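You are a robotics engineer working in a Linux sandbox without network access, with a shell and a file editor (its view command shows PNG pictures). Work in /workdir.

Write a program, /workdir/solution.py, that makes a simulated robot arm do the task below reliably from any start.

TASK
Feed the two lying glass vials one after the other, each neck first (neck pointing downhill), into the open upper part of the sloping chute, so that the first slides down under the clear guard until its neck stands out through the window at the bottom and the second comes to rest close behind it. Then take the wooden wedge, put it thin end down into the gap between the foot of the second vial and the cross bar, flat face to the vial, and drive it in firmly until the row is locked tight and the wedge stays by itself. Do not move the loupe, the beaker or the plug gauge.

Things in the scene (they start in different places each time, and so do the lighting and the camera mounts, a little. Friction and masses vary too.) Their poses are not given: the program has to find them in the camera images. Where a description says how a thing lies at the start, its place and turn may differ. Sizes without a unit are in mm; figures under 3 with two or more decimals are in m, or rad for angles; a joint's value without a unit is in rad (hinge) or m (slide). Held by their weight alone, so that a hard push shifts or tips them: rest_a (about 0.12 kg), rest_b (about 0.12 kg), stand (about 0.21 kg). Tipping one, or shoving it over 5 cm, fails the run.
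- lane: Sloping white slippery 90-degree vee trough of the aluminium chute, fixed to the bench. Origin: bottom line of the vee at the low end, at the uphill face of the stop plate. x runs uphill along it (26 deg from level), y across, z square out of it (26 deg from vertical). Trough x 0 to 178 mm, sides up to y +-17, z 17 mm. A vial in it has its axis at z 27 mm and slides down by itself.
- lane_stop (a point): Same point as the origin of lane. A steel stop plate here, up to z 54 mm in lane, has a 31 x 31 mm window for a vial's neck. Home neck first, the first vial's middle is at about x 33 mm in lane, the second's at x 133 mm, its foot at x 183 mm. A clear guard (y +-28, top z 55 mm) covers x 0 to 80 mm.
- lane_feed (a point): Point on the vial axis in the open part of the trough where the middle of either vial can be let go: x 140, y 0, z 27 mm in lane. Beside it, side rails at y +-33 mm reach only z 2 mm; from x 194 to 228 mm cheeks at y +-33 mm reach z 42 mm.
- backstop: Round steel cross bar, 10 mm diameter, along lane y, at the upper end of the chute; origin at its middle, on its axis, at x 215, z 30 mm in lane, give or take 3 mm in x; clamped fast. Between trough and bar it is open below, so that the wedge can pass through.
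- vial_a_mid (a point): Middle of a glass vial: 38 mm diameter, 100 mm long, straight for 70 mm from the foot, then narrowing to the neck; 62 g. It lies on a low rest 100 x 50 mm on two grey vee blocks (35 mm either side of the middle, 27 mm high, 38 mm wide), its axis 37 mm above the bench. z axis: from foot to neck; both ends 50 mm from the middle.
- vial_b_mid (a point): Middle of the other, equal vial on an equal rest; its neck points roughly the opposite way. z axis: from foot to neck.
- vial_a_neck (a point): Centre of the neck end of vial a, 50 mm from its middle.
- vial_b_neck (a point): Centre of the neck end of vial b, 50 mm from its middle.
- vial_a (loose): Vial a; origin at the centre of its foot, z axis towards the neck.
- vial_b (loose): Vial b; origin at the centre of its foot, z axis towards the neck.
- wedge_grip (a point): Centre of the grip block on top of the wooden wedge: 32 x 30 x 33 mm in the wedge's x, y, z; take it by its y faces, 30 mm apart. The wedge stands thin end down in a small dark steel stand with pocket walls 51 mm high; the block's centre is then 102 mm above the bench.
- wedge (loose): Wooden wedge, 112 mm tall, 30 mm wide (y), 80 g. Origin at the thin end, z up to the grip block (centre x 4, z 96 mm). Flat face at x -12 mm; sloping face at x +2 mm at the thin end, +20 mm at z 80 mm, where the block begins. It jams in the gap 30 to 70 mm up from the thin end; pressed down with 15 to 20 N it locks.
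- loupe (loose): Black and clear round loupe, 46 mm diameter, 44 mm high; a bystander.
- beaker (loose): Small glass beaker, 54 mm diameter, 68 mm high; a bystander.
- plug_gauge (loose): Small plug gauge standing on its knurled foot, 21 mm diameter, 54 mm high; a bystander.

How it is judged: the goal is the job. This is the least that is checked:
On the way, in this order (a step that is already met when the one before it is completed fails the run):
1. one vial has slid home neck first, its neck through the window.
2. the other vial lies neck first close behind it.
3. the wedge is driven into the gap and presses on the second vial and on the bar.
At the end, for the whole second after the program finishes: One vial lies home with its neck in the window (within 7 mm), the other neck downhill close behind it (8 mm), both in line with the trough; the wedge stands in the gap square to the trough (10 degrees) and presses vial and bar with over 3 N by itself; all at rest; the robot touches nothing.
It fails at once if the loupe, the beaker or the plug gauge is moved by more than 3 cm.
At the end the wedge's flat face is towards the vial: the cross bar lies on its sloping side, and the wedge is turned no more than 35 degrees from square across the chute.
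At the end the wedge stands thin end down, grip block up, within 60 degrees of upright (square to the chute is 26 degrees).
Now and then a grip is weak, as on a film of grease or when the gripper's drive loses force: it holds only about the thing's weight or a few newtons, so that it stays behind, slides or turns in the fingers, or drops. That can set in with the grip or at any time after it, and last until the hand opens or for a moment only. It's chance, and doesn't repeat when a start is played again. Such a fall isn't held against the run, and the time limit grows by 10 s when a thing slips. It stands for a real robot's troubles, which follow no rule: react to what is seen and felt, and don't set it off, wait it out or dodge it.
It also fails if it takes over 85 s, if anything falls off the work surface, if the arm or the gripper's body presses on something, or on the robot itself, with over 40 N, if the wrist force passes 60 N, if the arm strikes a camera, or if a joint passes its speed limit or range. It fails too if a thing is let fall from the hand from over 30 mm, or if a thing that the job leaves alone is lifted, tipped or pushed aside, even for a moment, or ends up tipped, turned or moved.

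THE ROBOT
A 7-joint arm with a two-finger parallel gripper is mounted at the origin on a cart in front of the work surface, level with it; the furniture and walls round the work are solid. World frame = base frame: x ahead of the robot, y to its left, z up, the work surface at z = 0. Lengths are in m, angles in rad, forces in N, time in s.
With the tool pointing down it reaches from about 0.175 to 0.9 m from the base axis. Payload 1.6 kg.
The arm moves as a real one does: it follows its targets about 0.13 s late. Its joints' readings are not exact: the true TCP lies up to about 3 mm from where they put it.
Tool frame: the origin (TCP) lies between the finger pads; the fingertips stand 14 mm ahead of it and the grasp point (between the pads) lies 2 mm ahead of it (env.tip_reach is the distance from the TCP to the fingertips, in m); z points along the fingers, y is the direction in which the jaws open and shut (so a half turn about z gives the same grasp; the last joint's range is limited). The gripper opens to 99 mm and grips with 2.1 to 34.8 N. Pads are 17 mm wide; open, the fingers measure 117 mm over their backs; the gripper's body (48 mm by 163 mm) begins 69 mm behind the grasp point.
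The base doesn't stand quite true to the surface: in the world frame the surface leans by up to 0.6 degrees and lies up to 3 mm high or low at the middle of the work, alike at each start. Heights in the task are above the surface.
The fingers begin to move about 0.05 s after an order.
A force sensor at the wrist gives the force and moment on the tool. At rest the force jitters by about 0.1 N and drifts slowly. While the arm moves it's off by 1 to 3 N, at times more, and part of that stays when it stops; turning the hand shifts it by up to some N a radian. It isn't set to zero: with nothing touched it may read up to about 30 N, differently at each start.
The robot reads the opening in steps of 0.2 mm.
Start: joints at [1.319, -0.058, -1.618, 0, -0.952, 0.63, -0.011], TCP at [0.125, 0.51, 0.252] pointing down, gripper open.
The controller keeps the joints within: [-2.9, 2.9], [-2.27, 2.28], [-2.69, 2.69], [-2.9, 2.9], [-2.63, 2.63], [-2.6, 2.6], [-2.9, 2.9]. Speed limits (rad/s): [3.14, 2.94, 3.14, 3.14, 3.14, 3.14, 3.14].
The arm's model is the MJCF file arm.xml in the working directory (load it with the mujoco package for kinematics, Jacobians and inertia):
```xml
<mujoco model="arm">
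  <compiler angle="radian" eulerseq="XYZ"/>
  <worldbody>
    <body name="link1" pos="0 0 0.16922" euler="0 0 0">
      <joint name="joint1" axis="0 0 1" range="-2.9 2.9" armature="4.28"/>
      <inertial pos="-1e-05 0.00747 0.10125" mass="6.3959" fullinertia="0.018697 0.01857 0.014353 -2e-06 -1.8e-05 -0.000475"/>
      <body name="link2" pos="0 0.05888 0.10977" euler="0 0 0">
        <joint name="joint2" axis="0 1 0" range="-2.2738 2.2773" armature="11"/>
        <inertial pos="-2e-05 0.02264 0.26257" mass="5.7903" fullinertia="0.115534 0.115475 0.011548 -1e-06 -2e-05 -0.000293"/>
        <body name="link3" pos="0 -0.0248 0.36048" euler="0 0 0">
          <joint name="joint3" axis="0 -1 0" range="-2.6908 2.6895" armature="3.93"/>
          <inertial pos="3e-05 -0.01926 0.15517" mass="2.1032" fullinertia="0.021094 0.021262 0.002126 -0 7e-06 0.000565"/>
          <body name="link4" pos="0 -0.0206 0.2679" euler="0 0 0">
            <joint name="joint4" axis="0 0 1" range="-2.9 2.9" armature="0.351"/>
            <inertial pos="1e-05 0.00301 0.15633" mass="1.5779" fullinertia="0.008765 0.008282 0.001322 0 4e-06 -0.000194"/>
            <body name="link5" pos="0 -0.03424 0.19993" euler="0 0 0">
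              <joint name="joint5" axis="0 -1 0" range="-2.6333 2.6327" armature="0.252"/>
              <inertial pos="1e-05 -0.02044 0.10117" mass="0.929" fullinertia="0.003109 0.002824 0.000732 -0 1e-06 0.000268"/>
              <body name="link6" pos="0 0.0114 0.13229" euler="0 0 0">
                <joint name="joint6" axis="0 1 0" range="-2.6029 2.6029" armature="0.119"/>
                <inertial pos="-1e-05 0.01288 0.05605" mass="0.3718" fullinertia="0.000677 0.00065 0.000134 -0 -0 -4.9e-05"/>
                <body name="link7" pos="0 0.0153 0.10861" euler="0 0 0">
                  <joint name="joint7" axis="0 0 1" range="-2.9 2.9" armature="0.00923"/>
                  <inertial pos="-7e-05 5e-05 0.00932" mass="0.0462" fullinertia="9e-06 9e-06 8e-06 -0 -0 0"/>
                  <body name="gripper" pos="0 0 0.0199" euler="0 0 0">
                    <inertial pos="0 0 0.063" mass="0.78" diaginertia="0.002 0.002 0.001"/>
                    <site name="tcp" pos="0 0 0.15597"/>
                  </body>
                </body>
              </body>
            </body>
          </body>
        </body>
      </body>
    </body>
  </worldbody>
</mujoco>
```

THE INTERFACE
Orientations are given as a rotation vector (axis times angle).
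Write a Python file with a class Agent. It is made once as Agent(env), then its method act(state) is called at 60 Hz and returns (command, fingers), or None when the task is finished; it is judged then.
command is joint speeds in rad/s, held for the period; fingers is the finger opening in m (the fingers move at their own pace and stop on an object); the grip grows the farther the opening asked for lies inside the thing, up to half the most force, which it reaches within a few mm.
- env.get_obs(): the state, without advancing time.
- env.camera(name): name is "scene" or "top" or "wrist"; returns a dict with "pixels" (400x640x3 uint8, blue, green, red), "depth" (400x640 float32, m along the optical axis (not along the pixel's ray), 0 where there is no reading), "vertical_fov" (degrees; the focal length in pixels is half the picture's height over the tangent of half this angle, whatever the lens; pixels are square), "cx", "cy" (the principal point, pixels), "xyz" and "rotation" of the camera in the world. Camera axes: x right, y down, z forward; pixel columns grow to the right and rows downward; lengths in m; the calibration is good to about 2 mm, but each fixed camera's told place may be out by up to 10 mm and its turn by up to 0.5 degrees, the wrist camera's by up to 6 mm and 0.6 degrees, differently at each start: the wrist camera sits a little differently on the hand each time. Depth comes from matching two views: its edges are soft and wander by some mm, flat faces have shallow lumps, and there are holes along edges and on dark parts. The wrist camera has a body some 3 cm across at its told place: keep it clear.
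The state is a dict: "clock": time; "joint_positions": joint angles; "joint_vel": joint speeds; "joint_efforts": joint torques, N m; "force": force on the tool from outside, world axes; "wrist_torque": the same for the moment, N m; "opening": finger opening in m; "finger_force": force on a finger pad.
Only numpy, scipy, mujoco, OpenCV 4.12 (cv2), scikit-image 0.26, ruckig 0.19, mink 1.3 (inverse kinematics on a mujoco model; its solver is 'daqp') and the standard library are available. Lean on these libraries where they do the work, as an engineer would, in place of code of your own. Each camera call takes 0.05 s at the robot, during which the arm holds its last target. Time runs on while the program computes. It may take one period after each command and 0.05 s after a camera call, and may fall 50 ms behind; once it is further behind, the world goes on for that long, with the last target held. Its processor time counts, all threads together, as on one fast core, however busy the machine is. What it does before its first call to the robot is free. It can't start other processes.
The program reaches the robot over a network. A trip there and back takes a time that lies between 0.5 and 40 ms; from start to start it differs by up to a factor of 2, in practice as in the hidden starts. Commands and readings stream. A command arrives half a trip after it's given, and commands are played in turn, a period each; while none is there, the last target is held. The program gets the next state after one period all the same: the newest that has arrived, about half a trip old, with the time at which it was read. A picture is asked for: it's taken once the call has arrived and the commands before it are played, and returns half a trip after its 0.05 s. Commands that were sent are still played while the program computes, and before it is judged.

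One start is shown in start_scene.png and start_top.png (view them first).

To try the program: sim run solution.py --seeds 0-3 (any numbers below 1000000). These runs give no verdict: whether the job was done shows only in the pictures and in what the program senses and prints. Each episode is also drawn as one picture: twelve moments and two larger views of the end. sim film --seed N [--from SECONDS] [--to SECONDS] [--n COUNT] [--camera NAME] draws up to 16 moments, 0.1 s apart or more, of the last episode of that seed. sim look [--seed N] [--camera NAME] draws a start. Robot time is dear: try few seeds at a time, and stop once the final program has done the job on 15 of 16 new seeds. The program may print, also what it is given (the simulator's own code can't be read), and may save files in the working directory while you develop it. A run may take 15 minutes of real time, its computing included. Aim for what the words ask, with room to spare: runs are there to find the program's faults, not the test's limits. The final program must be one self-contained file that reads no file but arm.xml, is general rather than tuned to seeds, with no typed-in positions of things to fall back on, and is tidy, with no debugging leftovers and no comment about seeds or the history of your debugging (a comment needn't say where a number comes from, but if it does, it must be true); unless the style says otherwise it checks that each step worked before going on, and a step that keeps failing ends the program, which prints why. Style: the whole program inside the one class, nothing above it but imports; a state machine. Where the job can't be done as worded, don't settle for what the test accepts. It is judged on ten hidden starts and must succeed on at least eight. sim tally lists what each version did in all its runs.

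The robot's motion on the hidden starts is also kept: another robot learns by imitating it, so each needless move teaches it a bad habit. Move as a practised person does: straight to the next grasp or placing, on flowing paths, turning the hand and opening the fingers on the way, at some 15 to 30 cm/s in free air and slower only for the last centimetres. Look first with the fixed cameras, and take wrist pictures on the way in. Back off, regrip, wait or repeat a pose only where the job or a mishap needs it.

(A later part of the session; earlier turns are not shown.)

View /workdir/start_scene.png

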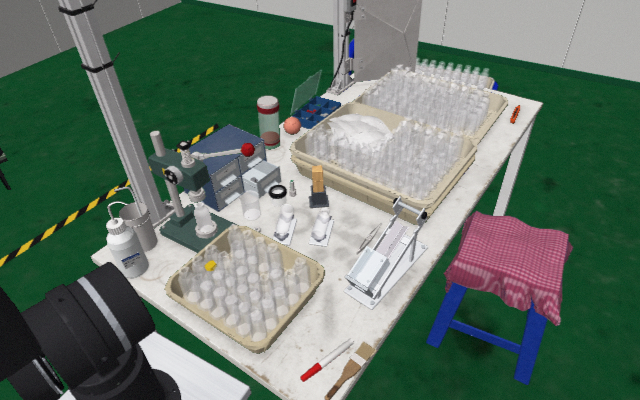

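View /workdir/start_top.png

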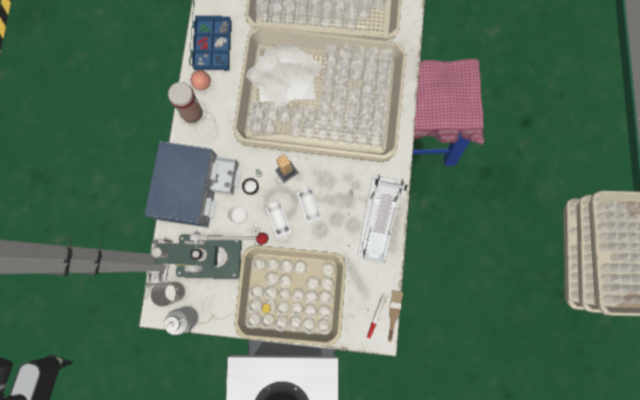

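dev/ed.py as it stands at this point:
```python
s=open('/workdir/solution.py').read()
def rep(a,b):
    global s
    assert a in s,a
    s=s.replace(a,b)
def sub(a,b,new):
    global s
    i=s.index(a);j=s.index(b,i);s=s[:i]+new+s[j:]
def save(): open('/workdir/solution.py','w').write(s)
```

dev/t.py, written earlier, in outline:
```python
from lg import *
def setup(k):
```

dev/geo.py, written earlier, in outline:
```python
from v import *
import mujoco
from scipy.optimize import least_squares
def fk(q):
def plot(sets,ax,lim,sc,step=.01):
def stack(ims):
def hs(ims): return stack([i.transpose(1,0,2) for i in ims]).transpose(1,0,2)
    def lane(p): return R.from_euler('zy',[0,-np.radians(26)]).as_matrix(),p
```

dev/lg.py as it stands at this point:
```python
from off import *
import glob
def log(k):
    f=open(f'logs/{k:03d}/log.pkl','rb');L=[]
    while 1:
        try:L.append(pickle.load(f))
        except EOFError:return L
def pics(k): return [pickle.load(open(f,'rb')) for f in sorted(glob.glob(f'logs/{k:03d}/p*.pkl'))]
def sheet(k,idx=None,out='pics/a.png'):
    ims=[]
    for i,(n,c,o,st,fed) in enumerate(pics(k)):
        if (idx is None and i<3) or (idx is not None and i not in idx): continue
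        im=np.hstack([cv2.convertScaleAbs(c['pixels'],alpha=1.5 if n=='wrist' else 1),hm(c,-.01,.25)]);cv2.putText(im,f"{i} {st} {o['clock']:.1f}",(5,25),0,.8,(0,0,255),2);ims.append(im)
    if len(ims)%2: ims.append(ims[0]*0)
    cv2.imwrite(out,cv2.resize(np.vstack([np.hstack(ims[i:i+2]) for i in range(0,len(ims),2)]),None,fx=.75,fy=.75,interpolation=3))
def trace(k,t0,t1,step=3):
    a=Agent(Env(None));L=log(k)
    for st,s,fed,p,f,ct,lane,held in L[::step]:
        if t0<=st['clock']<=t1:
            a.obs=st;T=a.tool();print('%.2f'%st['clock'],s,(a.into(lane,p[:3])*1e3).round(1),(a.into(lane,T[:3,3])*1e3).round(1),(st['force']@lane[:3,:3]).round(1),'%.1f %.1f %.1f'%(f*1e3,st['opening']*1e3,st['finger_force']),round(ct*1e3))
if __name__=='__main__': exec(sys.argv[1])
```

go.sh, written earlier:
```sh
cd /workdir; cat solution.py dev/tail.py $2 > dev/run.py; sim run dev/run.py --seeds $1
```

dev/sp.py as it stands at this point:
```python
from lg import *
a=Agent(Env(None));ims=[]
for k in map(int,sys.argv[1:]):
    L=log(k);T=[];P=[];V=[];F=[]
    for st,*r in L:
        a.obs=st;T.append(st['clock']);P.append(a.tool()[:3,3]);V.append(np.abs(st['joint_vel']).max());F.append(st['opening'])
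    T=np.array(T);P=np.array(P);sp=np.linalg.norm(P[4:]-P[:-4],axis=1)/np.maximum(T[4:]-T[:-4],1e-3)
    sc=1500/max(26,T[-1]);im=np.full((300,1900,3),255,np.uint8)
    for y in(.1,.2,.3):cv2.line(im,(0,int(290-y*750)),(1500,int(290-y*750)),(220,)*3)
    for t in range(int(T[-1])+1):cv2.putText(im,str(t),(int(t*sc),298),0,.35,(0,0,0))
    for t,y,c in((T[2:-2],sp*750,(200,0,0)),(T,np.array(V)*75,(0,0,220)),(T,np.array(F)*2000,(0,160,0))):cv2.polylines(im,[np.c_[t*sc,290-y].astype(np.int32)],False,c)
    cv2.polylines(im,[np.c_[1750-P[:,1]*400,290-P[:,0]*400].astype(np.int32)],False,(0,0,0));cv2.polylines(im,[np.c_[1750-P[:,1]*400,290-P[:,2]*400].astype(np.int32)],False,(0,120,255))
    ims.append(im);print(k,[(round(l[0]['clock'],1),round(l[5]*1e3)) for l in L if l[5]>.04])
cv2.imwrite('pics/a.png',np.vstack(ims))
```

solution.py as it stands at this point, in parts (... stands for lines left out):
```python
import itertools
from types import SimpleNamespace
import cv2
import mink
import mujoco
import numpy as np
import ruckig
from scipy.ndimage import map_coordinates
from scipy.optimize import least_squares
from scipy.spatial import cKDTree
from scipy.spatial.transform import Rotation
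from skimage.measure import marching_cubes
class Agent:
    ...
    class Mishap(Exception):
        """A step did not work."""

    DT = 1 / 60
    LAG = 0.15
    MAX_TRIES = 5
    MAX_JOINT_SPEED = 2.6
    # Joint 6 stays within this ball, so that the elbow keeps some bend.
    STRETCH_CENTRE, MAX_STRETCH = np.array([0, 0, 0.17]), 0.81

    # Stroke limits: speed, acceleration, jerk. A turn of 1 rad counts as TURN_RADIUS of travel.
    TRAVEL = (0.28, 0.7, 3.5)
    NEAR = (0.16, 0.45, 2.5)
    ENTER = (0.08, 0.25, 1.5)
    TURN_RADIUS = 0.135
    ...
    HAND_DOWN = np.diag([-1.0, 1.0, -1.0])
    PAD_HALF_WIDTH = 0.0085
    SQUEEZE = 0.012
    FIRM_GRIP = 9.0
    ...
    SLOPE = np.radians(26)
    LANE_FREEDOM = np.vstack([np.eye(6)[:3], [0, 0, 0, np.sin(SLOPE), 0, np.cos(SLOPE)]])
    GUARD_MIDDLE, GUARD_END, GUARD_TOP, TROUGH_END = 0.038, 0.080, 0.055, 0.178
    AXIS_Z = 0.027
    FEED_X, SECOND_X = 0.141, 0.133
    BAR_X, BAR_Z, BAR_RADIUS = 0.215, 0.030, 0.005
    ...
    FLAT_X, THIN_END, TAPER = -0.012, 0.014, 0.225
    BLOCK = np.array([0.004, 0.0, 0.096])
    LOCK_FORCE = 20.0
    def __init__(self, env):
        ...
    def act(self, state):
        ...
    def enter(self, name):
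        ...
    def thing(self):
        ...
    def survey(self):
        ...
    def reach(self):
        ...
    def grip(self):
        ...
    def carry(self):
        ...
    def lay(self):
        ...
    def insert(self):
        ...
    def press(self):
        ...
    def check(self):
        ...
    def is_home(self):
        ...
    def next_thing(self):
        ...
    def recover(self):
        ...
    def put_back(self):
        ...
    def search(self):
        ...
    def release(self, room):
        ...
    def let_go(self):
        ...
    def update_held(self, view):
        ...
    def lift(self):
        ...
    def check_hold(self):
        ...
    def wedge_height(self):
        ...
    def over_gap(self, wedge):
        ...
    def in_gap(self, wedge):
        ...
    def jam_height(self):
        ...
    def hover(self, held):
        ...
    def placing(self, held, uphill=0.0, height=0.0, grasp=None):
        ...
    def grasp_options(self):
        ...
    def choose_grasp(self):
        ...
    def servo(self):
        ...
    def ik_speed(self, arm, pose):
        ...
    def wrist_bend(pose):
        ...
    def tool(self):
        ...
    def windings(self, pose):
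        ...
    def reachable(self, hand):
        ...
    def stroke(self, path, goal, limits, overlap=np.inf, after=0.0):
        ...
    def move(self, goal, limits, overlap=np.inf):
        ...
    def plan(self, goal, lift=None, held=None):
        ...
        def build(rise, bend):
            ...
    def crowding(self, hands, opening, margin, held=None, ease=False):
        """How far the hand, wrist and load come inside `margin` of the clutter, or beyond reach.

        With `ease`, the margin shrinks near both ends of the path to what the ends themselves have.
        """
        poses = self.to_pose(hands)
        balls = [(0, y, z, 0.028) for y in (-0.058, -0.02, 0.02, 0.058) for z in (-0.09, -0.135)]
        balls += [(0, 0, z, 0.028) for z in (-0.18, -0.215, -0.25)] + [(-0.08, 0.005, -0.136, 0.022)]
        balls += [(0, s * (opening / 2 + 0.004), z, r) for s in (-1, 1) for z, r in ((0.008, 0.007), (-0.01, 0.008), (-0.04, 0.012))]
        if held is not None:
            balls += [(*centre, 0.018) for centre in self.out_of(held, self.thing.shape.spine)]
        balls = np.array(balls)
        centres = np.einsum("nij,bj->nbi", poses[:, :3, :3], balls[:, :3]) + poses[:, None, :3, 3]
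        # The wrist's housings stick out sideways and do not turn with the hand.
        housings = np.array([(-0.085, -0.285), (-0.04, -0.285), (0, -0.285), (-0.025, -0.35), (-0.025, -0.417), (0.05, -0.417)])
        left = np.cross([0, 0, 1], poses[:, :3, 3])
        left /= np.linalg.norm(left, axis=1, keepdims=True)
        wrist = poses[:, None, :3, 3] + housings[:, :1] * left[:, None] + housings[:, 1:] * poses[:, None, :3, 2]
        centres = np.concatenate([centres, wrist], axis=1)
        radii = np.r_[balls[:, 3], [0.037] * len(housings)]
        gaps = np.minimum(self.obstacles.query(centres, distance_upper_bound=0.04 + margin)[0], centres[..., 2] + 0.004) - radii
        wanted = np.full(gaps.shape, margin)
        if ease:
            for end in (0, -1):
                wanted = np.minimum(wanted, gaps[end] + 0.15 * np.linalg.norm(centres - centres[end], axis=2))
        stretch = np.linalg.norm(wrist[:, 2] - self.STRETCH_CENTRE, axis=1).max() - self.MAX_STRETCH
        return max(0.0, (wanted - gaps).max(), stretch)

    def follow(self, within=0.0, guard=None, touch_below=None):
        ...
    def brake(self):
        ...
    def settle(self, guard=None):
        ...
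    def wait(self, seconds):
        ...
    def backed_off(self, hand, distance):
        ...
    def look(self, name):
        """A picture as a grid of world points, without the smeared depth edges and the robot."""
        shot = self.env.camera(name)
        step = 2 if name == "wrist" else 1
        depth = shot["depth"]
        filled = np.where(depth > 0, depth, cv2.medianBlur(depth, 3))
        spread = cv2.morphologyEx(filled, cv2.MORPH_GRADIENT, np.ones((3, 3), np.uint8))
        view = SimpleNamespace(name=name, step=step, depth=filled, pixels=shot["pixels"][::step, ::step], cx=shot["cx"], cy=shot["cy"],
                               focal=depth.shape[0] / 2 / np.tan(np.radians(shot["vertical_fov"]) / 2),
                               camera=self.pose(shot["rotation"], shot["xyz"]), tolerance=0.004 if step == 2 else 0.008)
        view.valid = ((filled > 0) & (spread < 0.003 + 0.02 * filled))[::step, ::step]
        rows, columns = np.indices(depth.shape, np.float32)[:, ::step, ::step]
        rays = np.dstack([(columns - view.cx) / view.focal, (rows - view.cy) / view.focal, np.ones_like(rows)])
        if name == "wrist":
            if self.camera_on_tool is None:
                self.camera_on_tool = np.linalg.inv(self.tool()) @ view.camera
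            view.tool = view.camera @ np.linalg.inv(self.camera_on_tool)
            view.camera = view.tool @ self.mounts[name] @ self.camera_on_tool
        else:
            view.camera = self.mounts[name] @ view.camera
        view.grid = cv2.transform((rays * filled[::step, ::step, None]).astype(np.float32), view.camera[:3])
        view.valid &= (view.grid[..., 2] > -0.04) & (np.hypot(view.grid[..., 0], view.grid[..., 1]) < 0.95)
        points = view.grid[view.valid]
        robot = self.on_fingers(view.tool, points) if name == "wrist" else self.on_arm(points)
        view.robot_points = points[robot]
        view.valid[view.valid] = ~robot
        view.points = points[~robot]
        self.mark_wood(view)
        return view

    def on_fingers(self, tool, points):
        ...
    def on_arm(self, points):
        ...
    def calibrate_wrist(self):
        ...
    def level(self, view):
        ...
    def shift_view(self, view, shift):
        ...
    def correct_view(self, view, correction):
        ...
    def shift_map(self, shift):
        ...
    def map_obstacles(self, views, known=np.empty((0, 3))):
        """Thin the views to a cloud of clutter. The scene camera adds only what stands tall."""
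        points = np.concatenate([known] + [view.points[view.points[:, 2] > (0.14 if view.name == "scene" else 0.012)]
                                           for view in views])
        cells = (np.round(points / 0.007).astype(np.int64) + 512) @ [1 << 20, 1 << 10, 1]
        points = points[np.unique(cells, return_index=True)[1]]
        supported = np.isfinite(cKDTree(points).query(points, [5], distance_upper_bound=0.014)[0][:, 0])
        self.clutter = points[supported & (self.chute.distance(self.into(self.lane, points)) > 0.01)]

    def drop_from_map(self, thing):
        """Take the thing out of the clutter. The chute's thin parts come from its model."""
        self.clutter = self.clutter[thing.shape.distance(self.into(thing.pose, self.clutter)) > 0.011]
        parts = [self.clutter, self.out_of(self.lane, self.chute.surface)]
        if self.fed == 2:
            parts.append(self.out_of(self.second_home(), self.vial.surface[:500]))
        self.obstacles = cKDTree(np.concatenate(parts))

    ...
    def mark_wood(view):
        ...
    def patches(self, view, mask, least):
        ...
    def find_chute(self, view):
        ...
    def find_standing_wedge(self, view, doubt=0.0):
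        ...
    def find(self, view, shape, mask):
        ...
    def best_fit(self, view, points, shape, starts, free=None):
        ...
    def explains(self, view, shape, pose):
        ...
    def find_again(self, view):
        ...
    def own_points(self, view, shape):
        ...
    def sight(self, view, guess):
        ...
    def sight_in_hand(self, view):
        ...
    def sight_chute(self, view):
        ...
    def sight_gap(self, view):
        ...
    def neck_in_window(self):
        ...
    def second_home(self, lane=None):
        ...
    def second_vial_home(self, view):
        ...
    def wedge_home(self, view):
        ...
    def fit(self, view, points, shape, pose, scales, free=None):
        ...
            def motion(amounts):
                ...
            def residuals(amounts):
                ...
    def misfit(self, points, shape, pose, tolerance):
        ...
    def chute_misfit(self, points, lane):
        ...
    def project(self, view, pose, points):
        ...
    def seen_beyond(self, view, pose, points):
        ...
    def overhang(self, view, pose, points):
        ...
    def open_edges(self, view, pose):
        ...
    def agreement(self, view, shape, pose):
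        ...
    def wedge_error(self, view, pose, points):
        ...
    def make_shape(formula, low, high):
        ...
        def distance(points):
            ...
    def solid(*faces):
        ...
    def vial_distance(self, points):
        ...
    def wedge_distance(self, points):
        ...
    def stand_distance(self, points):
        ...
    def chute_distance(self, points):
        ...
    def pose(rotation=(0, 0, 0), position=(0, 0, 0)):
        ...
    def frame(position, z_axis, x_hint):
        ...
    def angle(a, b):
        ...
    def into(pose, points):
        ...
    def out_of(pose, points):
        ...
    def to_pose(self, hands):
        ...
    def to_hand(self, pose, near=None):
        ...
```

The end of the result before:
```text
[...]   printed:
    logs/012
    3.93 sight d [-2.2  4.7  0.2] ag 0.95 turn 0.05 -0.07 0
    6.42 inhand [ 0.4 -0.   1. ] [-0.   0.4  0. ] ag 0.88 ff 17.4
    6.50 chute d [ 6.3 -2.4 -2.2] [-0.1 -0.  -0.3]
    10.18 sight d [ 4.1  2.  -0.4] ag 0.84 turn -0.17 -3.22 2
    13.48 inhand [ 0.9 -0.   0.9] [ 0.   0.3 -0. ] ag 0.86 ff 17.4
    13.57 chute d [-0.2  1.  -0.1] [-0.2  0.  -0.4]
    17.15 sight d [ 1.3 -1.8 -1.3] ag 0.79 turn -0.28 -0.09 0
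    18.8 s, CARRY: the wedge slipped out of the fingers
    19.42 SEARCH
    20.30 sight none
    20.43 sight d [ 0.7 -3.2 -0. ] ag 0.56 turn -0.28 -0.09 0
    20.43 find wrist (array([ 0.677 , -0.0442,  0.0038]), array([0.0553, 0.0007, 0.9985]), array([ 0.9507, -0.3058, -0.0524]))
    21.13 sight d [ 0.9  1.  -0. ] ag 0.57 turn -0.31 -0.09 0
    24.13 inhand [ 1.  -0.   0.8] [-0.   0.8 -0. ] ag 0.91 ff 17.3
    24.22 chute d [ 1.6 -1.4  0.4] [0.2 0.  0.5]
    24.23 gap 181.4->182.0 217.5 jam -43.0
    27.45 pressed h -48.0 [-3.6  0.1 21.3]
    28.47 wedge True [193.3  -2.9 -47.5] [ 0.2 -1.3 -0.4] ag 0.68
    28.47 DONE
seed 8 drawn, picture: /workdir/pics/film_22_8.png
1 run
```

```bash
cd /workdir/dev; cat > e7.py <<'E'
from ed import *
sub("        # The wrist's housings stick","        if ease:",'''        # The wrist's housings stick out along the axes of joints 5 and 6, square to the forearm.
        joint5, joint6 = (poses[:, :3, 3] - back * poses[:, :3, 2] for back in (0.417, 0.285))
        forearm = joint5 - self.ELBOW
        forearm /= np.linalg.norm(forearm, axis=1, keepdims=True)
        left = np.cross(forearm, poses[:, :3, 2])
        left /= np.linalg.norm(left, axis=1, keepdims=True)
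        wrist = [joint6 + d * left for d in (-0.085, -0.04, 0)] + [joint5 + d * left for d in (-0.03, 0.01, 0.055)]
        wrist += [(joint5 + joint6) / 2 - 0.025 * left] + [joint5 - d * forearm + 0.015 * left for d in (0.07, 0.14, 0.21)]
        centres = np.concatenate([centres, np.stack(wrist, axis=1)], axis=1)
        radii = np.r_[balls[:, 3], [0.037] * 3, [0.043] * (len(wrist) - 3)]
        gaps = np.minimum(self.obstacles.query(centres, distance_upper_bound=0.075)[0], centres[..., 2] + 0.004) - radii
        wanted = np.broadcast_to(np.where(radii > 0.02, max(margin, 0.02), margin), gaps.shape)
''')
rep("np.linalg.norm(wrist[:, 2] - self.STRETCH_CENTRE","np.linalg.norm(joint6 - self.STRETCH_CENTRE")
rep("    # Joint 6 stays within this ball, so that the elbow keeps some bend.\n","    # The elbow's usual place, and the ball within which joint 6 leaves it some bend.\n    ELBOW = np.array([0, 0, 0.6])\n")
rep('''        view.valid = ((filled > 0) & (spread < 0.003 + 0.02 * filled))[::step, ::step]
''','''        crest = filled - cv2.erode(filled, np.ones((3, 3), np.uint8)) < 0.004
        view.valid = ((filled > 0) & ((spread < 0.003 + 0.02 * filled) | (crest & (filled < cv2.blur(filled, (3, 3))))))[::step, ::step]
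''')
rep("query(points, [5], distance_upper_bound=0.014)","query(points, [3], distance_upper_bound=0.014)")
save()
E
python e7.py; cd ..; cat > dev/t2.py <<'E'
from t import *
os.chdir('dev');from geo import plot,hs,stack;os.chdir('..')
ims=[]
for k in (11,10):
    a,view,Q=setup(k);a.drop_from_map(a.thing);C=a.obstacles.data;f=lambda i:cv2.erode(i,np.ones((2,2)))
    ims.append(hs([f(plot([C[C[:,2]<.14],C[C[:,2]>.14]],(1,0),(-.4,.45,.15,.8),1100,.1)),f(plot([C[(C[:,0]>.44)&(C[:,0]<.52)]],(1,2),(-.4,.45,0,.6),1100,.1))]))
cv2.imwrite('pics/a.png',stack(ims))
E
python dev/t2.py;  python dev/off.py | sed 's/np.float64//g' | grep -v "^    [w]"|cut -c1-150
```

View /workdir/pics/a.png

```text
0 t 0.75 SURVEY [-0.0027  0.0023  0.0013] lane [ 0.4213 -0.2736  0.0299] ((-16.8), (26.0)) 0.15 0.18 12498
    vial [ 0.5667 -0.1088  0.0355] ((-172.9), (-3.0)) ((-171.5), (87.0)) [(0.71), (0.72)]
    vial [ 0.5586 -0.0125  0.0356] ((-17.8), (-3.4)) ((-15.7), (86.6)) [(0.74), (0.64)]
       [ 0.5714 -0.1082  0.0413  0.0078 -0.0516  0.1232] -0.29 0.0 T 0.05 2 0.24 14 0.03 1 dur 225 107 crowd 0.0016 0.0033 0
       [ 0.5542 -0.011   0.0414  0.0162  0.0578 -0.3106] -3.43 0.0 T 0.07 1 0.0 0 0.02 1 dur 102 149 crowd 0.0 0.0051 2
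       [ 0.7022 -0.0106  0.1055 -0.009   0.0516  0.1732] -0.29 0.0 T 0.03 1 0.01 0 0.03 1 dur 143 144 crowd 0.0006 0.0033 0
1 t 1.44 SURVEY [-0.0017 -0.0037  0.0004] lane [ 0.3763 -0.2613  0.0299] ((-2.4), (26.0)) 0.06 0.2 12771
    vial [ 0.5551 -0.0784  0.0335] ((11.4), (-3.2)) ((10.7), (86.8)) [(0.7), (0.29)]
    vial [0.5429 0.0171 0.0347] ((-165.3), (-3.6)) ((-166.2), (86.4)) [(0.59), (0.39)]
       [ 0.5505 -0.0793  0.0393 -0.0104  0.0552 -2.9429] -0.04 0.0 T 0.09 2 0.47 17 0.08 1 dur 221 153 crowd 0.0015 0.0054 0
       [ 0.5474  0.0182  0.0405  0.015  -0.0608  0.2561] -0.04 0.0 T 0.08 1 0.01 0 0.1 3 dur 102 126 crowd 0.0 0.0069 0
       [ 0.6814  0.0141  0.1063  0.0086  0.0517 -0.1648] -0.04 0.0 T 0.05 1 0.01 0 0.08 2 dur 116 144 crowd 0.0052 0.0027 0
2 t 0.84 SURVEY [0.0008 0.0006 0.0018] lane [ 0.3869 -0.2847  0.0302] ((-7.7), (26.0)) 0.11 0.12 12474
    vial [ 0.5267 -0.142   0.0337] ((-164.4), (-5.5)) ((-163.8), (84.5)) [(0.69), (0.76)]
    vial [ 0.5417 -0.0267  0.0342] ((20.4), (-7.9)) ((20.3), (82.1)) [(0.61), (0.5)]
       [ 0.531  -0.1408  0.0396  0.0266 -0.0918  0.2727] -0.13 0.0 T 0.05 2 0.16 9 0.03 1 dur 218 99 crowd 0.0002 0.0044 0
       [ 0.5377 -0.0282  0.0404 -0.048   0.1297 -2.7854] -0.13 0.0 T 0.05 2 0.01 0 2.19 109 dur 129 150 crowd 0.0 0.018 0
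       [ 0.6921 -0.0863  0.1052 -0.0007  0.0524  0.0129] -0.13 0.0 T 0.04 1 0.01 0 0.07 2 dur 106 135 crowd 0.0048 0.0008 0
3 t 0.69 SURVEY [-0.0039  0.0012 -0.0015] lane [ 0.4027 -0.2725  0.0297] ((-16.7), (26.0)) 0.11 0.11 12488
    vial [ 0.564  -0.1161  0.0334] ((-4.3), (-2.9)) ((-5.0), (87.1)) [(0.69), (0.89)]
    vial [0.5704 0.0142 0.0344] ((-165.4), (-3.2)) ((-163.7), (86.8)) [(0.55), (0.59)]
       [ 0.5593 -0.1158  0.0392  0.0045  0.0512 -0.0751] -3.43 0.0 T 0.05 1 0.21 14 0.03 1 dur 225 157 crowd 0.0007 0.005 2
       [ 0.5749  0.0154  0.0401  0.0158 -0.0539  0.2548] -0.29 0.0 T 0.05 1 0.01 0 0.03 1 dur 145 129 crowd 0.0 0.0045 0
       [ 0.6878 -0.0476  0.1063 -0.0105  0.0513  0.2025] -0.29 0.0 T 0.02 1 0.01 0 0.03 1 dur 109 138 crowd 0.0005 0.0039 0
4 t 0.96 SURVEY [ 0.0016  0.0005 -0.0044] lane [ 0.4121 -0.2479  0.0291] ((-17.1), (26.0)) 0.15 0.1 12815
    vial [ 0.543  -0.0826  0.035 ] ((-153.9), (-3.3)) ((-151.4), (86.7)) [(0.74), (0.66)]
    vial [0.5404 0.0121 0.0347] ((17.1), (-1.8)) ((15.3), (88.2)) [(0.64), (0.29)]
       [ 0.5472 -0.0806  0.0408  0.0276 -0.0505  0.4553] -0.3 0.0 T 0.05 2 0.33 22 0.02 1 dur 229 108 crowd 0.0072 0.0051 0
       [ 0.5358  0.0107  0.0404 -0.0085  0.031   0.2981] -3.44 0.0 T 0.05 1 0.0 0 0.03 1 dur 101 167 crowd 0.0 0.0045 2
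       [ 0.6855 -0.0933  0.107   0.002   0.0523 -0.0377] -0.3 0.0 T 0.03 1 0.01 0 0.03 1 dur 137 126 crowd 0.0016 0.004 0
5 t 0.8 SURVEY [ 0.0047  0.0018 -0.0019] lane [ 0.4534 -0.2539  0.0299] ((-12.1), (26.0)) 0.19 0.09 12605
    vial [ 0.5511 -0.1114  0.0345] ((177.8), (-0.3)) ((160.2), (89.6)) [(0.67), (0.73)]
    vial [ 0.5449 -0.0169  0.0334] ((-12.8), (-3.3)) ((-10.2), (86.7)) [(0.81), (0.68)]
       [ 0.556  -0.1116  0.04   -0.0021 -0.0059 -0.0378] -0.21 0.0 T 0.04 1 0.19 14 0.02 1 dur 223 101 crowd 0.0 0.0033 0
       [ 0.5403 -0.0159  0.0392  0.0101  0.0566 -0.2234] -3.35 0.0 T 0.05 1 0.0 0 0.01 0 dur 94 149 crowd 0.0 0.0057 2
       [ 0.6862 -0.0928  0.1068  0.0057  0.0521 -0.1085] -0.21 0.0 T 0.03 1 0.01 0 0.02 1 dur 133 122 crowd 0.0004 0.0018 0
6 t 0.84 SURVEY [0.0005 0.0023 0.0042] lane [ 0.4305 -0.258   0.0312] ((-10.9), (26.0)) 0.14 0.05 12784
    vial [ 0.5555 -0.1378  0.0341] ((15.5), (-5.5)) ((15.9), (84.5)) [(0.78), (0.6)]
    vial [ 0.5339 -0.0116  0.0326] ((146.5), (-5.0)) ((140.7), (85.0)) [(0.77), (0.54)]
       [ 0.5512 -0.1389  0.04   -0.0264  0.0928 -2.8716] -0.19 0.0 T 0.05 2 0.16 9 0.02 0 dur 221 142 crowd 0.0006 0.0049 0
       [ 0.5366 -0.0156  0.0382  0.2374 -0.2583 -0.5703] -0.19 0.0 T 0.11 7 0.01 0 0.04 1 dur 92 119 crowd 0.0 0.0037 40
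       [ 0.6758 -0.0653  0.1075  0.0063  0.052  -0.1213] -0.19 0.0 T 0.03 1 0.01 0 0.04 1 dur 99 128 crowd 0.0 0.0035 0
7 t 1.11 SURVEY [ 0.0004 -0.0014  0.0012] lane [ 0.4402 -0.2539  0.0292] ((-12.3), (26.0)) 0.2 0.1 12496
    vial [ 0.5577 -0.126   0.0344] ((20.7), (-4.7)) ((18.7), (85.3)) [(0.73), (0.78)]
    vial [ 0.5672 -0.0067  0.0339] ((-163.3), (-3.3)) ((-162.2), (86.7)) [(0.55), (0.65)]
       [ 0.5535 -0.1276  0.0403 -0.0261  0.0771 -2.78  ] -0.21 0.0 T 0.07 2 0.23 9 0.03 0 dur 219 139 crowd 0.0 0.0037 0
       [ 0.5717 -0.0054  0.0396  0.0176 -0.0548  0.2915] -0.21 0.0 T 0.07 2 0.01 0 0.04 1 dur 97 121 crowd 0.0 0.0055 0
       [ 0.6834 -0.1236  0.1041  0.0041  0.0522 -0.0777] -0.21 0.0 T 0.04 1 0.01 0 0.05 1 dur 90 118 crowd 0.0003 0.0026 0
```

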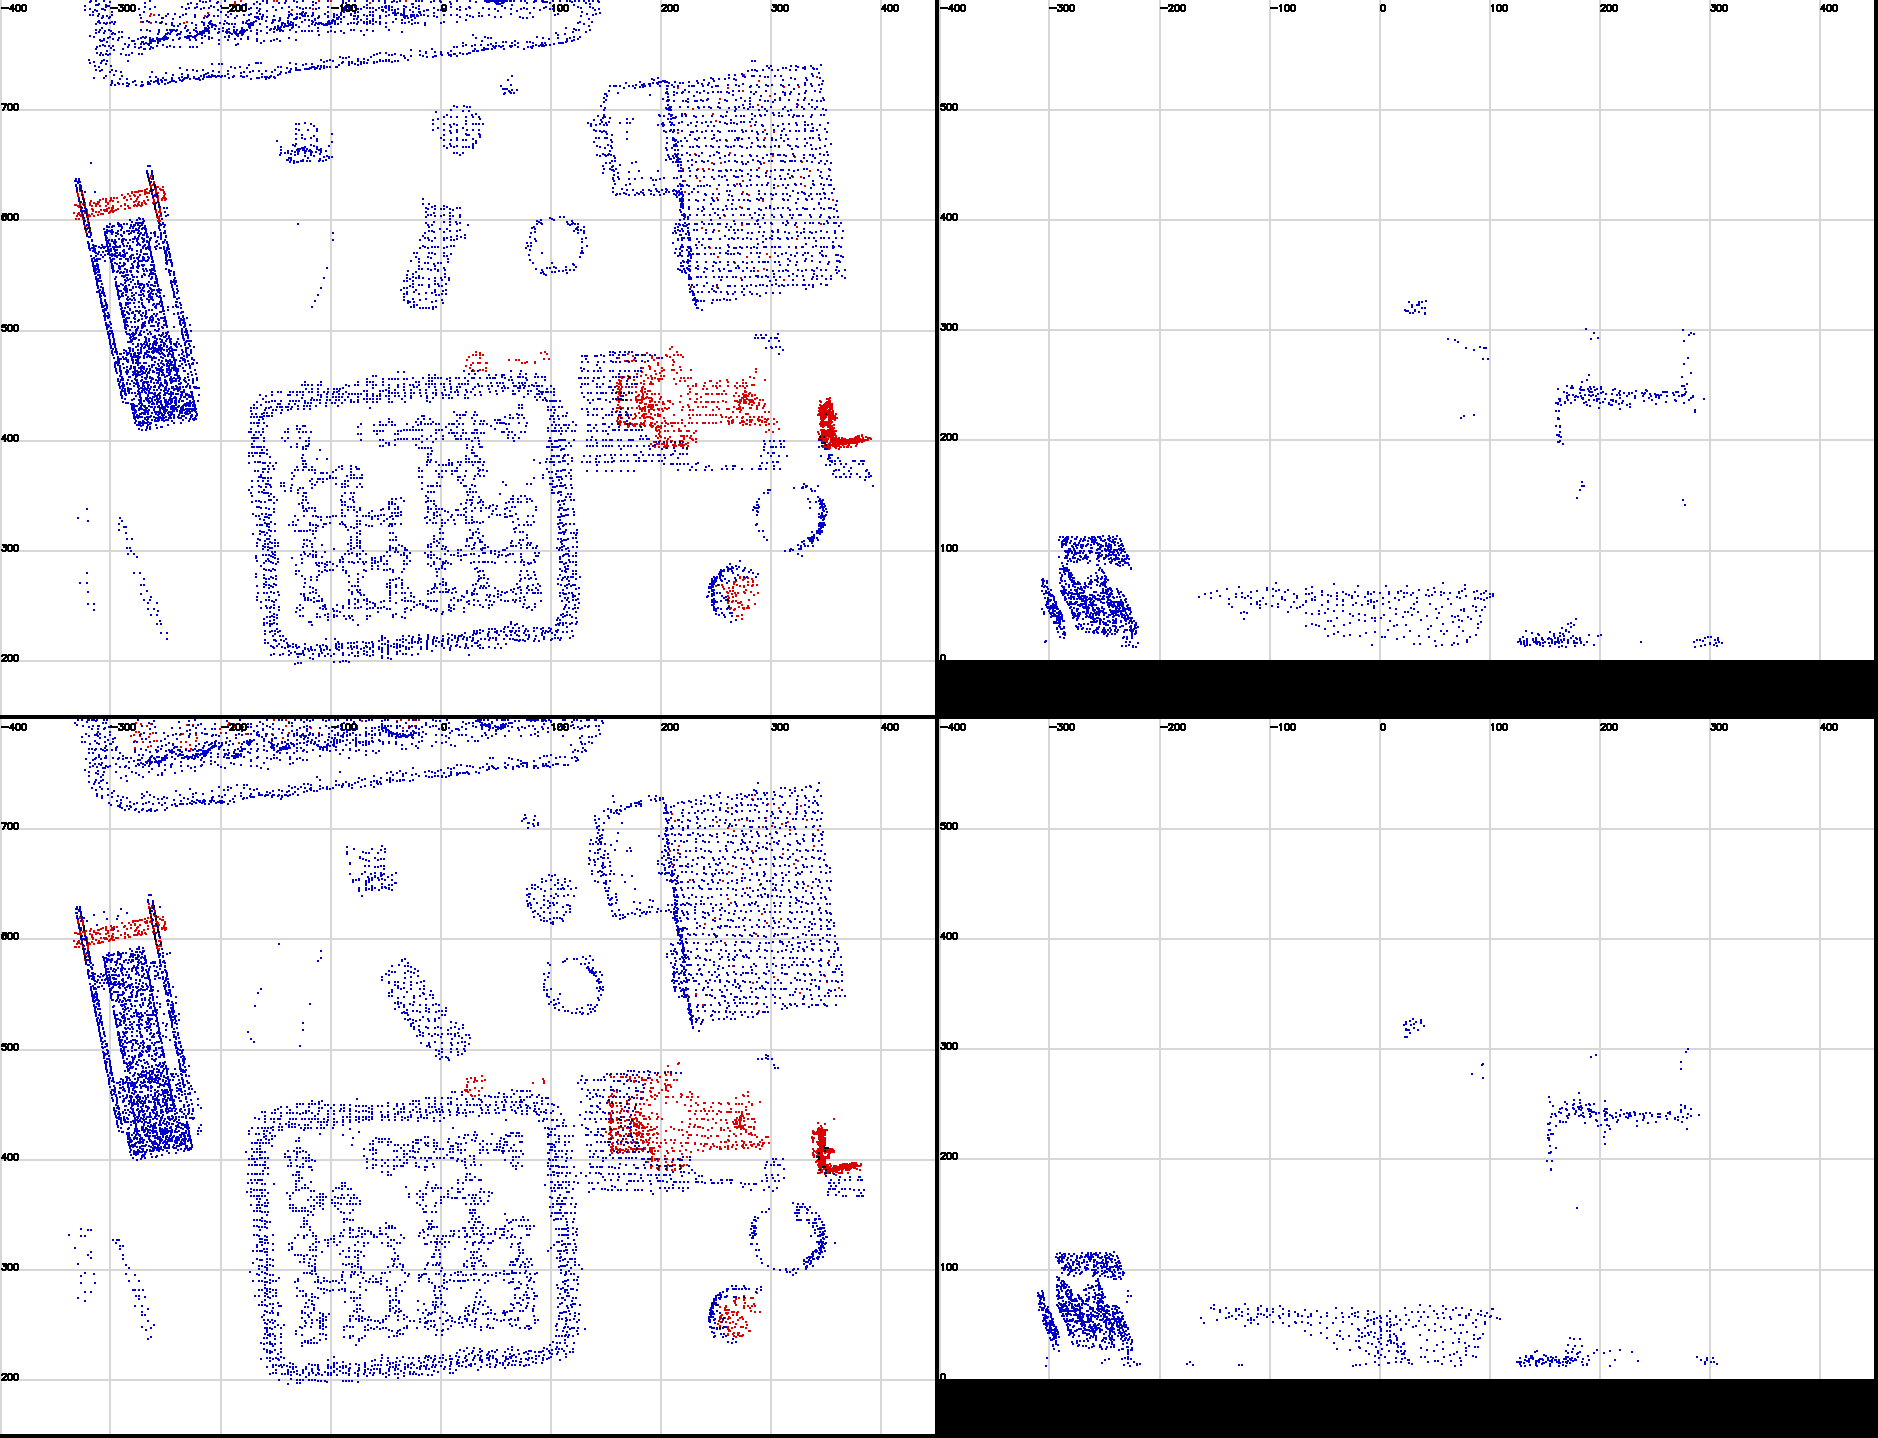

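```bash
cd /workdir/dev; cat > e8.py <<'E'
from ed import *
rep('''        """Take the thing out of the clutter. The chute's thin parts come from its model."""''','''        """Take the thing out of the clutter and renew the obstacles.

        Tall things, seen only from above, get some thickness; the chute comes from its model.
        """''')
rep("parts = [self.clutter, self.out_of","parts = [self.clutter, self.clutter[self.clutter[:, 2] > 0.2] - [0, 0, 0.02], self.out_of")
save()
E
python e8.py; sh go.sh 10-17
```

```text
seed 10: ran (25.97 s, 0.22 s of it while the program computed)
  peaks (forces smoothed over 0.04 s; joint_speed as a share of its limit): {'wrist_N': 19.38, 'joint_speed': 0.55}
  printed:
    logs/015
    4.28 sight d [ 4.3 -3.3  2.7] ag 0.95 turn 0.32 -0.26 0
    6.88 inhand [0.4 0.  0.8] [-0.   0.1 -0. ] ag 0.88 ff 17.4
    6.97 chute d [-0.7 -2.8 -2.9] [0.2 0.  0.4]
    10.15 sight d [-3.9  0.2 -2.1] ag 0.83 turn -0.07 -3.40 2
    13.58 inhand [0.8 0.  1.1] [ 0.   0.3 -0. ] ag 0.87 ff 17.4
    13.67 chute d [-0.2 -1.1  1.1] [-0. -0. -0.]
    17.25 sight d [-5.5 -1.  -3.2] ag 0.59 turn -0.39 -0.25 0
    20.38 inhand [ 0.6 -0.   0.9] [ 0.   0.1 -0. ] ag 0.91 ff 17.4
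    20.47 chute d [ 1.1  0.9 -1.1] [ 0.2 -0.   0.3]
    20.48 gap 181.6->183.1 216.0 jam -31.2
    23.58 pressed h -36.6 [-3.7 -0.1 19.8]
    24.60 wedge True [194.3  -0.1 -36.4] [ 0.8 -1.7 -0.2] ag 0.75
    24.60 DONE
seed 11: ran (25.12 s, 0.14 s of it while the program computed)
  peaks (forces smoothed over 0.04 s; joint_speed as a share of its limit): {'wrist_N': 19.99, 'joint_speed': 0.56}
  printed:
    logs/013
    4.32 sight d [10.2 -0.2 -0.9] ag 0.95 turn 0.20 -0.30 0
    6.88 inhand [ 0.3 -0.   0.9] [-0.   0.1  0. ] ag 0.89 ff 17.4
    6.97 chute d [5.7 1.9 0.2] [ 0.3 -0.   0.5]
    10.10 sight d [ 2.7 -1.9  0.8] ag 0.89 turn 0.12 -3.43 2
    13.60 inhand [ 0.5 -0.   1.1] [ 0.   0.1 -0. ] ag 0.87 ff 17.4
    13.68 chute d [-1.5  1.5 -0.2] [-0.   0.  -0.1]
    16.81 sight d [ 0.5  3.4 -0.8] ag 0.54 turn -2.84 -3.43 2
    19.71 inhand [-1.   0.   1.3] [-0.  -0.3 -0. ] ag 0.82 ff 17.4
    19.78 chute d [ 0.2  0.6 -1. ] [-0.  0. -0.]
    19.80 gap 181.5->181.5 212.3 jam -21.9
    22.75 pressed h -26.1 [-2.4  0.4 20.7]
    23.77 wedge True [194.    0.8 -25.9] [ 1.2 -1.3  0.3] ag 0.64
    23.77 DONE
seed 12: ran (3.57 s, 0.6 s of it while the program computed)
  peaks (forces smoothed over 0.04 s; joint_speed as a share of its limit): {'wrist_N': 0.02, 'joint_speed': 0.0}
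  printed:
    logs/016
    0.4 s, SURVEY: the wedge was not found
    0.8 s, SURVEY: the wedge was not found
    1.2 s, SURVEY: the wedge was not found
    1.7 s, SURVEY: the wedge was not found
    2.2 s, SURVEY: the wedge was not found
    Giving up: 5 tries at this step failed, the last because the wedge was not found.
    2.25 FAILED
seed 13: ran (25.13 s, 0.12 s of it while the program computed)
  peaks (forces smoothed over 0.04 s; joint_speed as a share of its limit): {'wrist_N': 19.66, 'joint_speed': 0.59}
  printed:
    logs/014
    4.29 sight d [-9.7 -9.9  0.2] ag 0.95 turn -0.15 -0.20 0
    6.85 inhand [0.9 0.  1.2] [0.  0.1 0. ] ag 0.89 ff 17.4
    6.93 chute d [ 1.5 -0.1  1.5] [-0.6 -0.  -1.2]
    9.92 sight d [0.5 1.6 0.5] ag 0.78 turn -0.12 -3.36 2
    13.27 inhand [ 1.8 -0.   0.8] [ 0.  -0.1  0. ] ag 0.87 ff 17.4
    13.35 chute d [-3.1  0.3  0.6] [0. 0. 0.]
    17.14 sight d [-4.5 -1.2  0.1] ag 0.70 turn 0.22 -0.22 0
    19.96 inhand [ 0.8 -0.   0.8] [-0.   0.2  0. ] ag 0.90 ff 17.3
    20.04 chute d [ 2.  -0.2 -1.2] [-0.2 -0.  -0.4]
    20.06 gap 181.7->183.3 213.8 jam -20.3
    22.74 pressed h -23.4 [-4.1 -0.  19.4]
    23.76 wedge True [194.7  -0.6 -22.8] [-0.1 -1.7  0.9] ag 0.82
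    23.76 DONE
seed 14: ran (27.66 s, 0.38 s of it while the program computed)
  peaks (forces smoothed over 0.04 s; joint_speed as a share of its limit): {'wrist_N': 19.52, 'joint_speed': 0.56}
  printed:
    logs/017
    0.5 s, SURVEY: the wedge was not found
    1.0 s, SURVEY: the wedge was not found
    5.67 sight d [  2.1 -11.5   2.1] ag 0.95 turn 0.17 -3.24 2
    9.22 inhand [ 1.6 -0.   0.5] [-0.   0.1 -0. ] ag 0.88 ff 17.4
    9.30 chute d [-0.  -0.9 -1.6] [ 0.8 -0.   1.7]
    12.98 sight d [ 2.   1.7 -1.2] ag 0.93 turn 0.04 -0.06 20
    16.11 inhand [ 0.7 -0.   0.9] [-0.   0.3  0. ] ag 0.89 ff 17.4
    16.19 chute d [ 1.5  1.1 -1.1] [0.2 0.  0.4]
    19.50 sight d [ 0.4  3.5 -2.3] ag 0.81 turn -0.46 -0.06 0
    22.48 inhand [0.1 0.  1. ] [-0.   0.3 -0. ] ag 0.90 ff 17.4
    22.57 chute d [-0.3 -0.2 -0.2] [ 0.1 -0.   0.2]
    22.58 gap 182.1->183.0 217.6 jam -38.6
    25.27 pressed h -37.4 [-3.   1.1 19.6]
    26.28 wedge True [192.4  -1.  -37.5] [0.6 2.1 0.2] ag 0.58
    26.28 DONE
seed 15: ran (26.41 s, 0.1 s of it while the program computed)
  peaks (forces smoothed over 0.04 s; joint_speed as a share of its limit): {'wrist_N': 19.72, 'joint_speed': 0.58}
  printed:
    logs/018
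    4.75 sight d [-6.1 -4.6 -0.5] ag 0.93 turn -0.21 -0.25 0
    7.42 inhand [-0.1 -0.   0.9] [-0.  0.  0.] ag 0.89 ff 17.4
    7.51 chute d [ 7.  -1.1 -1. ] [-0.9 -0.  -1.9]
    10.66 sight d [ 6.  -3.7  1.9] ag 0.90 turn 0.08 -3.43 2
    14.15 inhand [ 0.1 -0.   1.1] [ 0.   0.3 -0. ] ag 0.88 ff 17.4
    14.23 chute d [ 0.7 -0.5 -0.1] [-0.1 -0.  -0.2]
    17.87 sight d [ 0.6 -0.7  2. ] ag 0.72 turn -0.27 -0.29 0
    20.87 inhand [-1.1  0.   1.7] [ 0.   0.6 -0. ] ag 0.92 ff 17.3
    20.94 chute d [0.4 0.1 1.1] [ 0.3 -0.   0.5]
    20.96 gap 181.6->181.5 215.2 jam -34.7
    24.02 pressed h -40.4 [-3.2  0.2 19.6]
    25.04 wedge True [192.3   0.1 -40.2] [-0.5 -0.8 -0.2] ag 0.84
    25.04 DONE
seed 16: ran (26.65 s, 0.13 s of it while the program computed)
  peaks (forces smoothed over 0.04 s; joint_speed as a share of its limit): {'wrist_N': 19.93, 'joint_speed': 0.59}
  printed:
    logs/019
    4.66 sight d [7.3 7.3 2.2] ag 0.95 turn -0.05 -3.37 2
    8.14 inhand [1.1 0.  0.9] [ 0.   0.4 -0. ] ag 0.87 ff 17.4
    8.22 chute d [ 0.8  0.1 -2.3] [ 0.5 -0.   1.1]
    11.74 sight d [ 4.  -3.9 -1.2] ag 0.94 turn -0.17 -0.20 40
    14.72 inhand [0.5 0.  0.9] [ 0.   0.3 -0. ] ag 0.89 ff 17.4
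    14.79 chute d [ 2.3 -0.6  0.1] [ 0.  -0.   0.1]
    18.13 sight d [-3.2 -0.4 -3.3] ag 0.70 turn -0.10 -0.20 0
    21.30 inhand [ 0.1 -0.   0.9] [0.  0.5 0. ] ag 0.91 ff 17.4
    21.38 chute d [-1.1 -0.6  0.2] [ 0.2 -0.   0.3]
    21.40 gap 181.1->182.5 216.2 jam -34.9
    24.27 pressed h -39.3 [-4.   0.5 19.9]
    25.28 wedge True [192.   -1.1 -39. ] [ 0.5  0.  -0.5] ag 0.74
    25.28 DONE
seed 17: ran (25.93 s, 0.1 s of it while the program computed)
  peaks (forces smoothed over 0.04 s; joint_speed as a share of its limit): {'wrist_N': 20.63, 'joint_speed': 0.56}
  printed:
    logs/020
    4.59 sight d [10.2 -9.4  3.3] ag 0.96 turn 0.13 -3.33 2
    8.19 inhand [1.2 0.  0.8] [-0.   0.2 -0. ] ag 0.87 ff 17.4
    8.28 chute d [-0.6  0.3 -2.1] [-0.3 -0.  -0.6]
    11.60 sight d [ 3.9  0.5 -0.1] ag 0.88 turn -0.53 -0.20 0
    14.57 inhand [ 0.2 -0.   0.9] [-0.   0.1  0. ] ag 0.89 ff 17.4
    14.65 chute d [ 2.6 -0.5 -0. ] [0. 0. 0.]
    17.88 sight d [-2.1 -0.7 -2.7] ag 0.65 turn 0.17 -0.20 0
    20.77 inhand [0.6 0.  1.1] [-0.  -0.3 -0. ] ag 0.92 ff 17.4
    20.84 chute d [-0.7 -0.1 -0.6] [ 0.1 -0.   0.2]
    20.86 gap 181.3->182.1 213.9 jam -26.3
    23.56 pressed h -27.7 [-3.2 -0.2 20.6]
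    24.57 wedge True [192.1  -1.8 -27.7] [ 0.2  0.2 -0.5] ag 0.71
    24.57 DONE
seed 10 drawn, picture: /workdir/pics/film_30_10.png
seed 11 drawn, picture: /workdir/pics/film_30_11.png
seed 12 drawn, picture: /workdir/pics/film_30_12.png
seed 13 drawn, picture: /workdir/pics/film_30_13.png
seed 14 drawn, picture: /workdir/pics/film_30_14.png
seed 15 drawn, picture: /workdir/pics/film_30_15.png
seed 16 drawn, picture: /workdir/pics/film_30_16.png
seed 17 drawn, picture: /workdir/pics/film_30_17.png
8 run
```

```bash
cd /workdir; cat > dev/t3.py <<'E'
from lg import *
a=Agent(Env(None));ims=[]
for k in range(1,len(os.listdir('logs'))):
    Q=pics(k);a.env=Env({q[0]:q[1] for q in Q[:3]});a.obs=Q[0][2];a.mounts={n:np.eye(4) for n in a.mounts}
    v=a.level(a.look('scene'));ps=a.patches(v,v.valid&v.wood&(v.grid[...,2]>.055),10)
    hsv=v.pixels.astype(float);w=np.median(v.pixels[v.valid&(abs(v.grid[...,2])<.008)],axis=0)
    g=v.grid;m=v.valid&(abs(g[...,0]-.675)<.035)&(g[...,1]>-.16)&(g[...,1]<.05)&(g[...,2]>.06)&(g[...,2]<.125)
    c=hsv[m]/w;tr=hsv[v.valid&(g[...,0]>.72)&(g[...,0]<.76)&(abs(g[...,1]+.1)<.15)&(g[...,2]>.03)&(g[...,2]<.1)]/w
    print(k,w,[(len(p),round(p[:,2].max(),3)) for p in ps],'r/g',np.percentile(c[:,2]/c[:,1],(20,50,80)).round(2),'g/b',np.percentile(c[:,1]/c[:,0],(20,50)).round(2),'g',np.median(c[:,1]).round(2),'tray r/g',np.percentile(tr[:,2]/tr[:,1],(50,98)).round(2),np.median(tr[:,1]/tr[:,0]).round(2))
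    if k in(16,17):
        p=v.pixels.copy();p[v.wood]=(255,0,0);ims.append(cv2.resize(np.hstack([v.pixels[130:250,260:400],p[130:250,260:400]]),None,fx=4,fy=4,interpolation=0))
cv2.imwrite('pics/a.png',np.vstack(ims))
E
python dev/t3.py | sed 's/np.float64//g'
```

View /workdir/pics/a.png

```text
1 [236. 239. 240.] [(32, (0.067)), (180, (0.118))] r/g [1.2  1.24 1.26] g/b [1.24 1.27] g 0.46 tray r/g [1.04 1.07] 1.12
2 [220. 232. 237.] [(48, (0.071)), (214, (0.116))] r/g [1.28 1.3  1.32] g/b [1.54 1.58] g 0.47 tray r/g [1.07 1.1 ] 1.18
3 [232. 231. 231.] [(50, (0.071)), (238, (0.124))] r/g [1.24 1.26 1.28] g/b [1.31 1.34] g 0.45 tray r/g [1.06 1.1 ] 1.14
4 [237. 239. 239.] [(44, (0.068)), (187, (0.119))] r/g [1.23 1.32 1.34] g/b [1.49 1.53] g 0.44 tray r/g [1.07 1.1 ] 1.16
5 [231. 232. 232.] [(48, (0.071)), (218, (0.117))] r/g [1.17 1.27 1.29] g/b [1.43 1.48] g 0.45 tray r/g [1.05 1.09] 1.17
6 [233. 229. 227.] [(10, (0.142)), (47, (0.069)), (17, (0.118)), (227, (0.119)), (16, (0.109))] r/g [1.2  1.32 1.35] g/b [1.44 1.57] g 0.41 tray r/g [1.1  1.16] 1.2
7 [214. 216. 215.] [(38, (0.072)), (238, (0.12))] r/g [1.24 1.26 1.28] g/b [1.31 1.35] g 0.45 tray r/g [1.05 1.09] 1.14
8 [229. 228. 229.] [(41, (0.07)), (222, (0.118))] r/g [1.25 1.28 1.3 ] g/b [1.38 1.42] g 0.44 tray r/g [1.06 1.09] 1.15
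9 [239. 240. 238.] [(27, (0.156)), (47, (0.072)), (226, (0.12)), (27, (0.11))] r/g [1.28 1.32 1.34] g/b [1.33 1.37] g 0.43 tray r/g [1.11 1.14] 1.2
10 [214. 216. 215.] [(38, (0.072)), (238, (0.12))] r/g [1.24 1.26 1.28] g/b [1.31 1.35] g 0.45 tray r/g [1.05 1.09] 1.14
11 [229. 228. 229.] [(41, (0.07)), (222, (0.118))] r/g [1.25 1.28 1.3 ] g/b [1.38 1.42] g 0.44 tray r/g [1.06 1.09] 1.15
12 [239. 240. 238.] [(27, (0.156)), (47, (0.072)), (226, (0.12)), (27, (0.11))] r/g [1.28 1.32 1.34] g/b [1.33 1.37] g 0.43 tray r/g [1.11 1.14] 1.2
13 [210. 215. 219.] [(45, (0.07)), (189, (0.121))] r/g [1.26 1.34 1.36] g/b [1.47 1.49] g 0.49 tray r/g [1.06 1.09] 1.14
14 [210. 210. 208.] [(47, (0.072)), (223, (0.119))] r/g [1.29 1.33 1.35] g/b [1.54 1.58] g 0.44 tray r/g [1.07 1.1 ] 1.16
15 [225. 232. 235.] [(33, (0.067)), (210, (0.117))] r/g [1.24 1.26 1.27] g/b [1.35 1.38] g 0.58 tray r/g [1.07 1.09] 1.15
16 [236. 237. 238.] [(49, (0.071)), (41, (0.119))] r/g [1.12 1.18 1.2 ] g/b [1.13 1.19] g 0.46 tray r/g [1.04 1.07] 1.1
17 [218. 223. 225.] [(41, (0.074)), (65, (0.121))] r/g [1.18 1.2  1.21] g/b [1.27 1.31] g 0.54 tray r/g [1.04 1.07] 1.12
18 [227. 224. 225.] [(45, (0.071)), (246, (0.12))] r/g [1.24 1.28 1.3 ] g/b [1.46 1.5 ] g 0.38 tray r/g [1.05 1.1 ] 1.17
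19 [233. 229. 229.] [(48, (0.07)), (205, (0.12))] r/g [1.24 1.31 1.33] g/b [1.52 1.57] g 0.32 tray r/g [1.07 1.12] 1.18
20 [233. 240. 237.] [(45, (0.072)), (220, (0.119)), (32, (0.11))] r/g [1.3  1.39 1.41] g/b [1.53 1.56] g 0.48 tray r/g [1.14 1.18] 1.19
```

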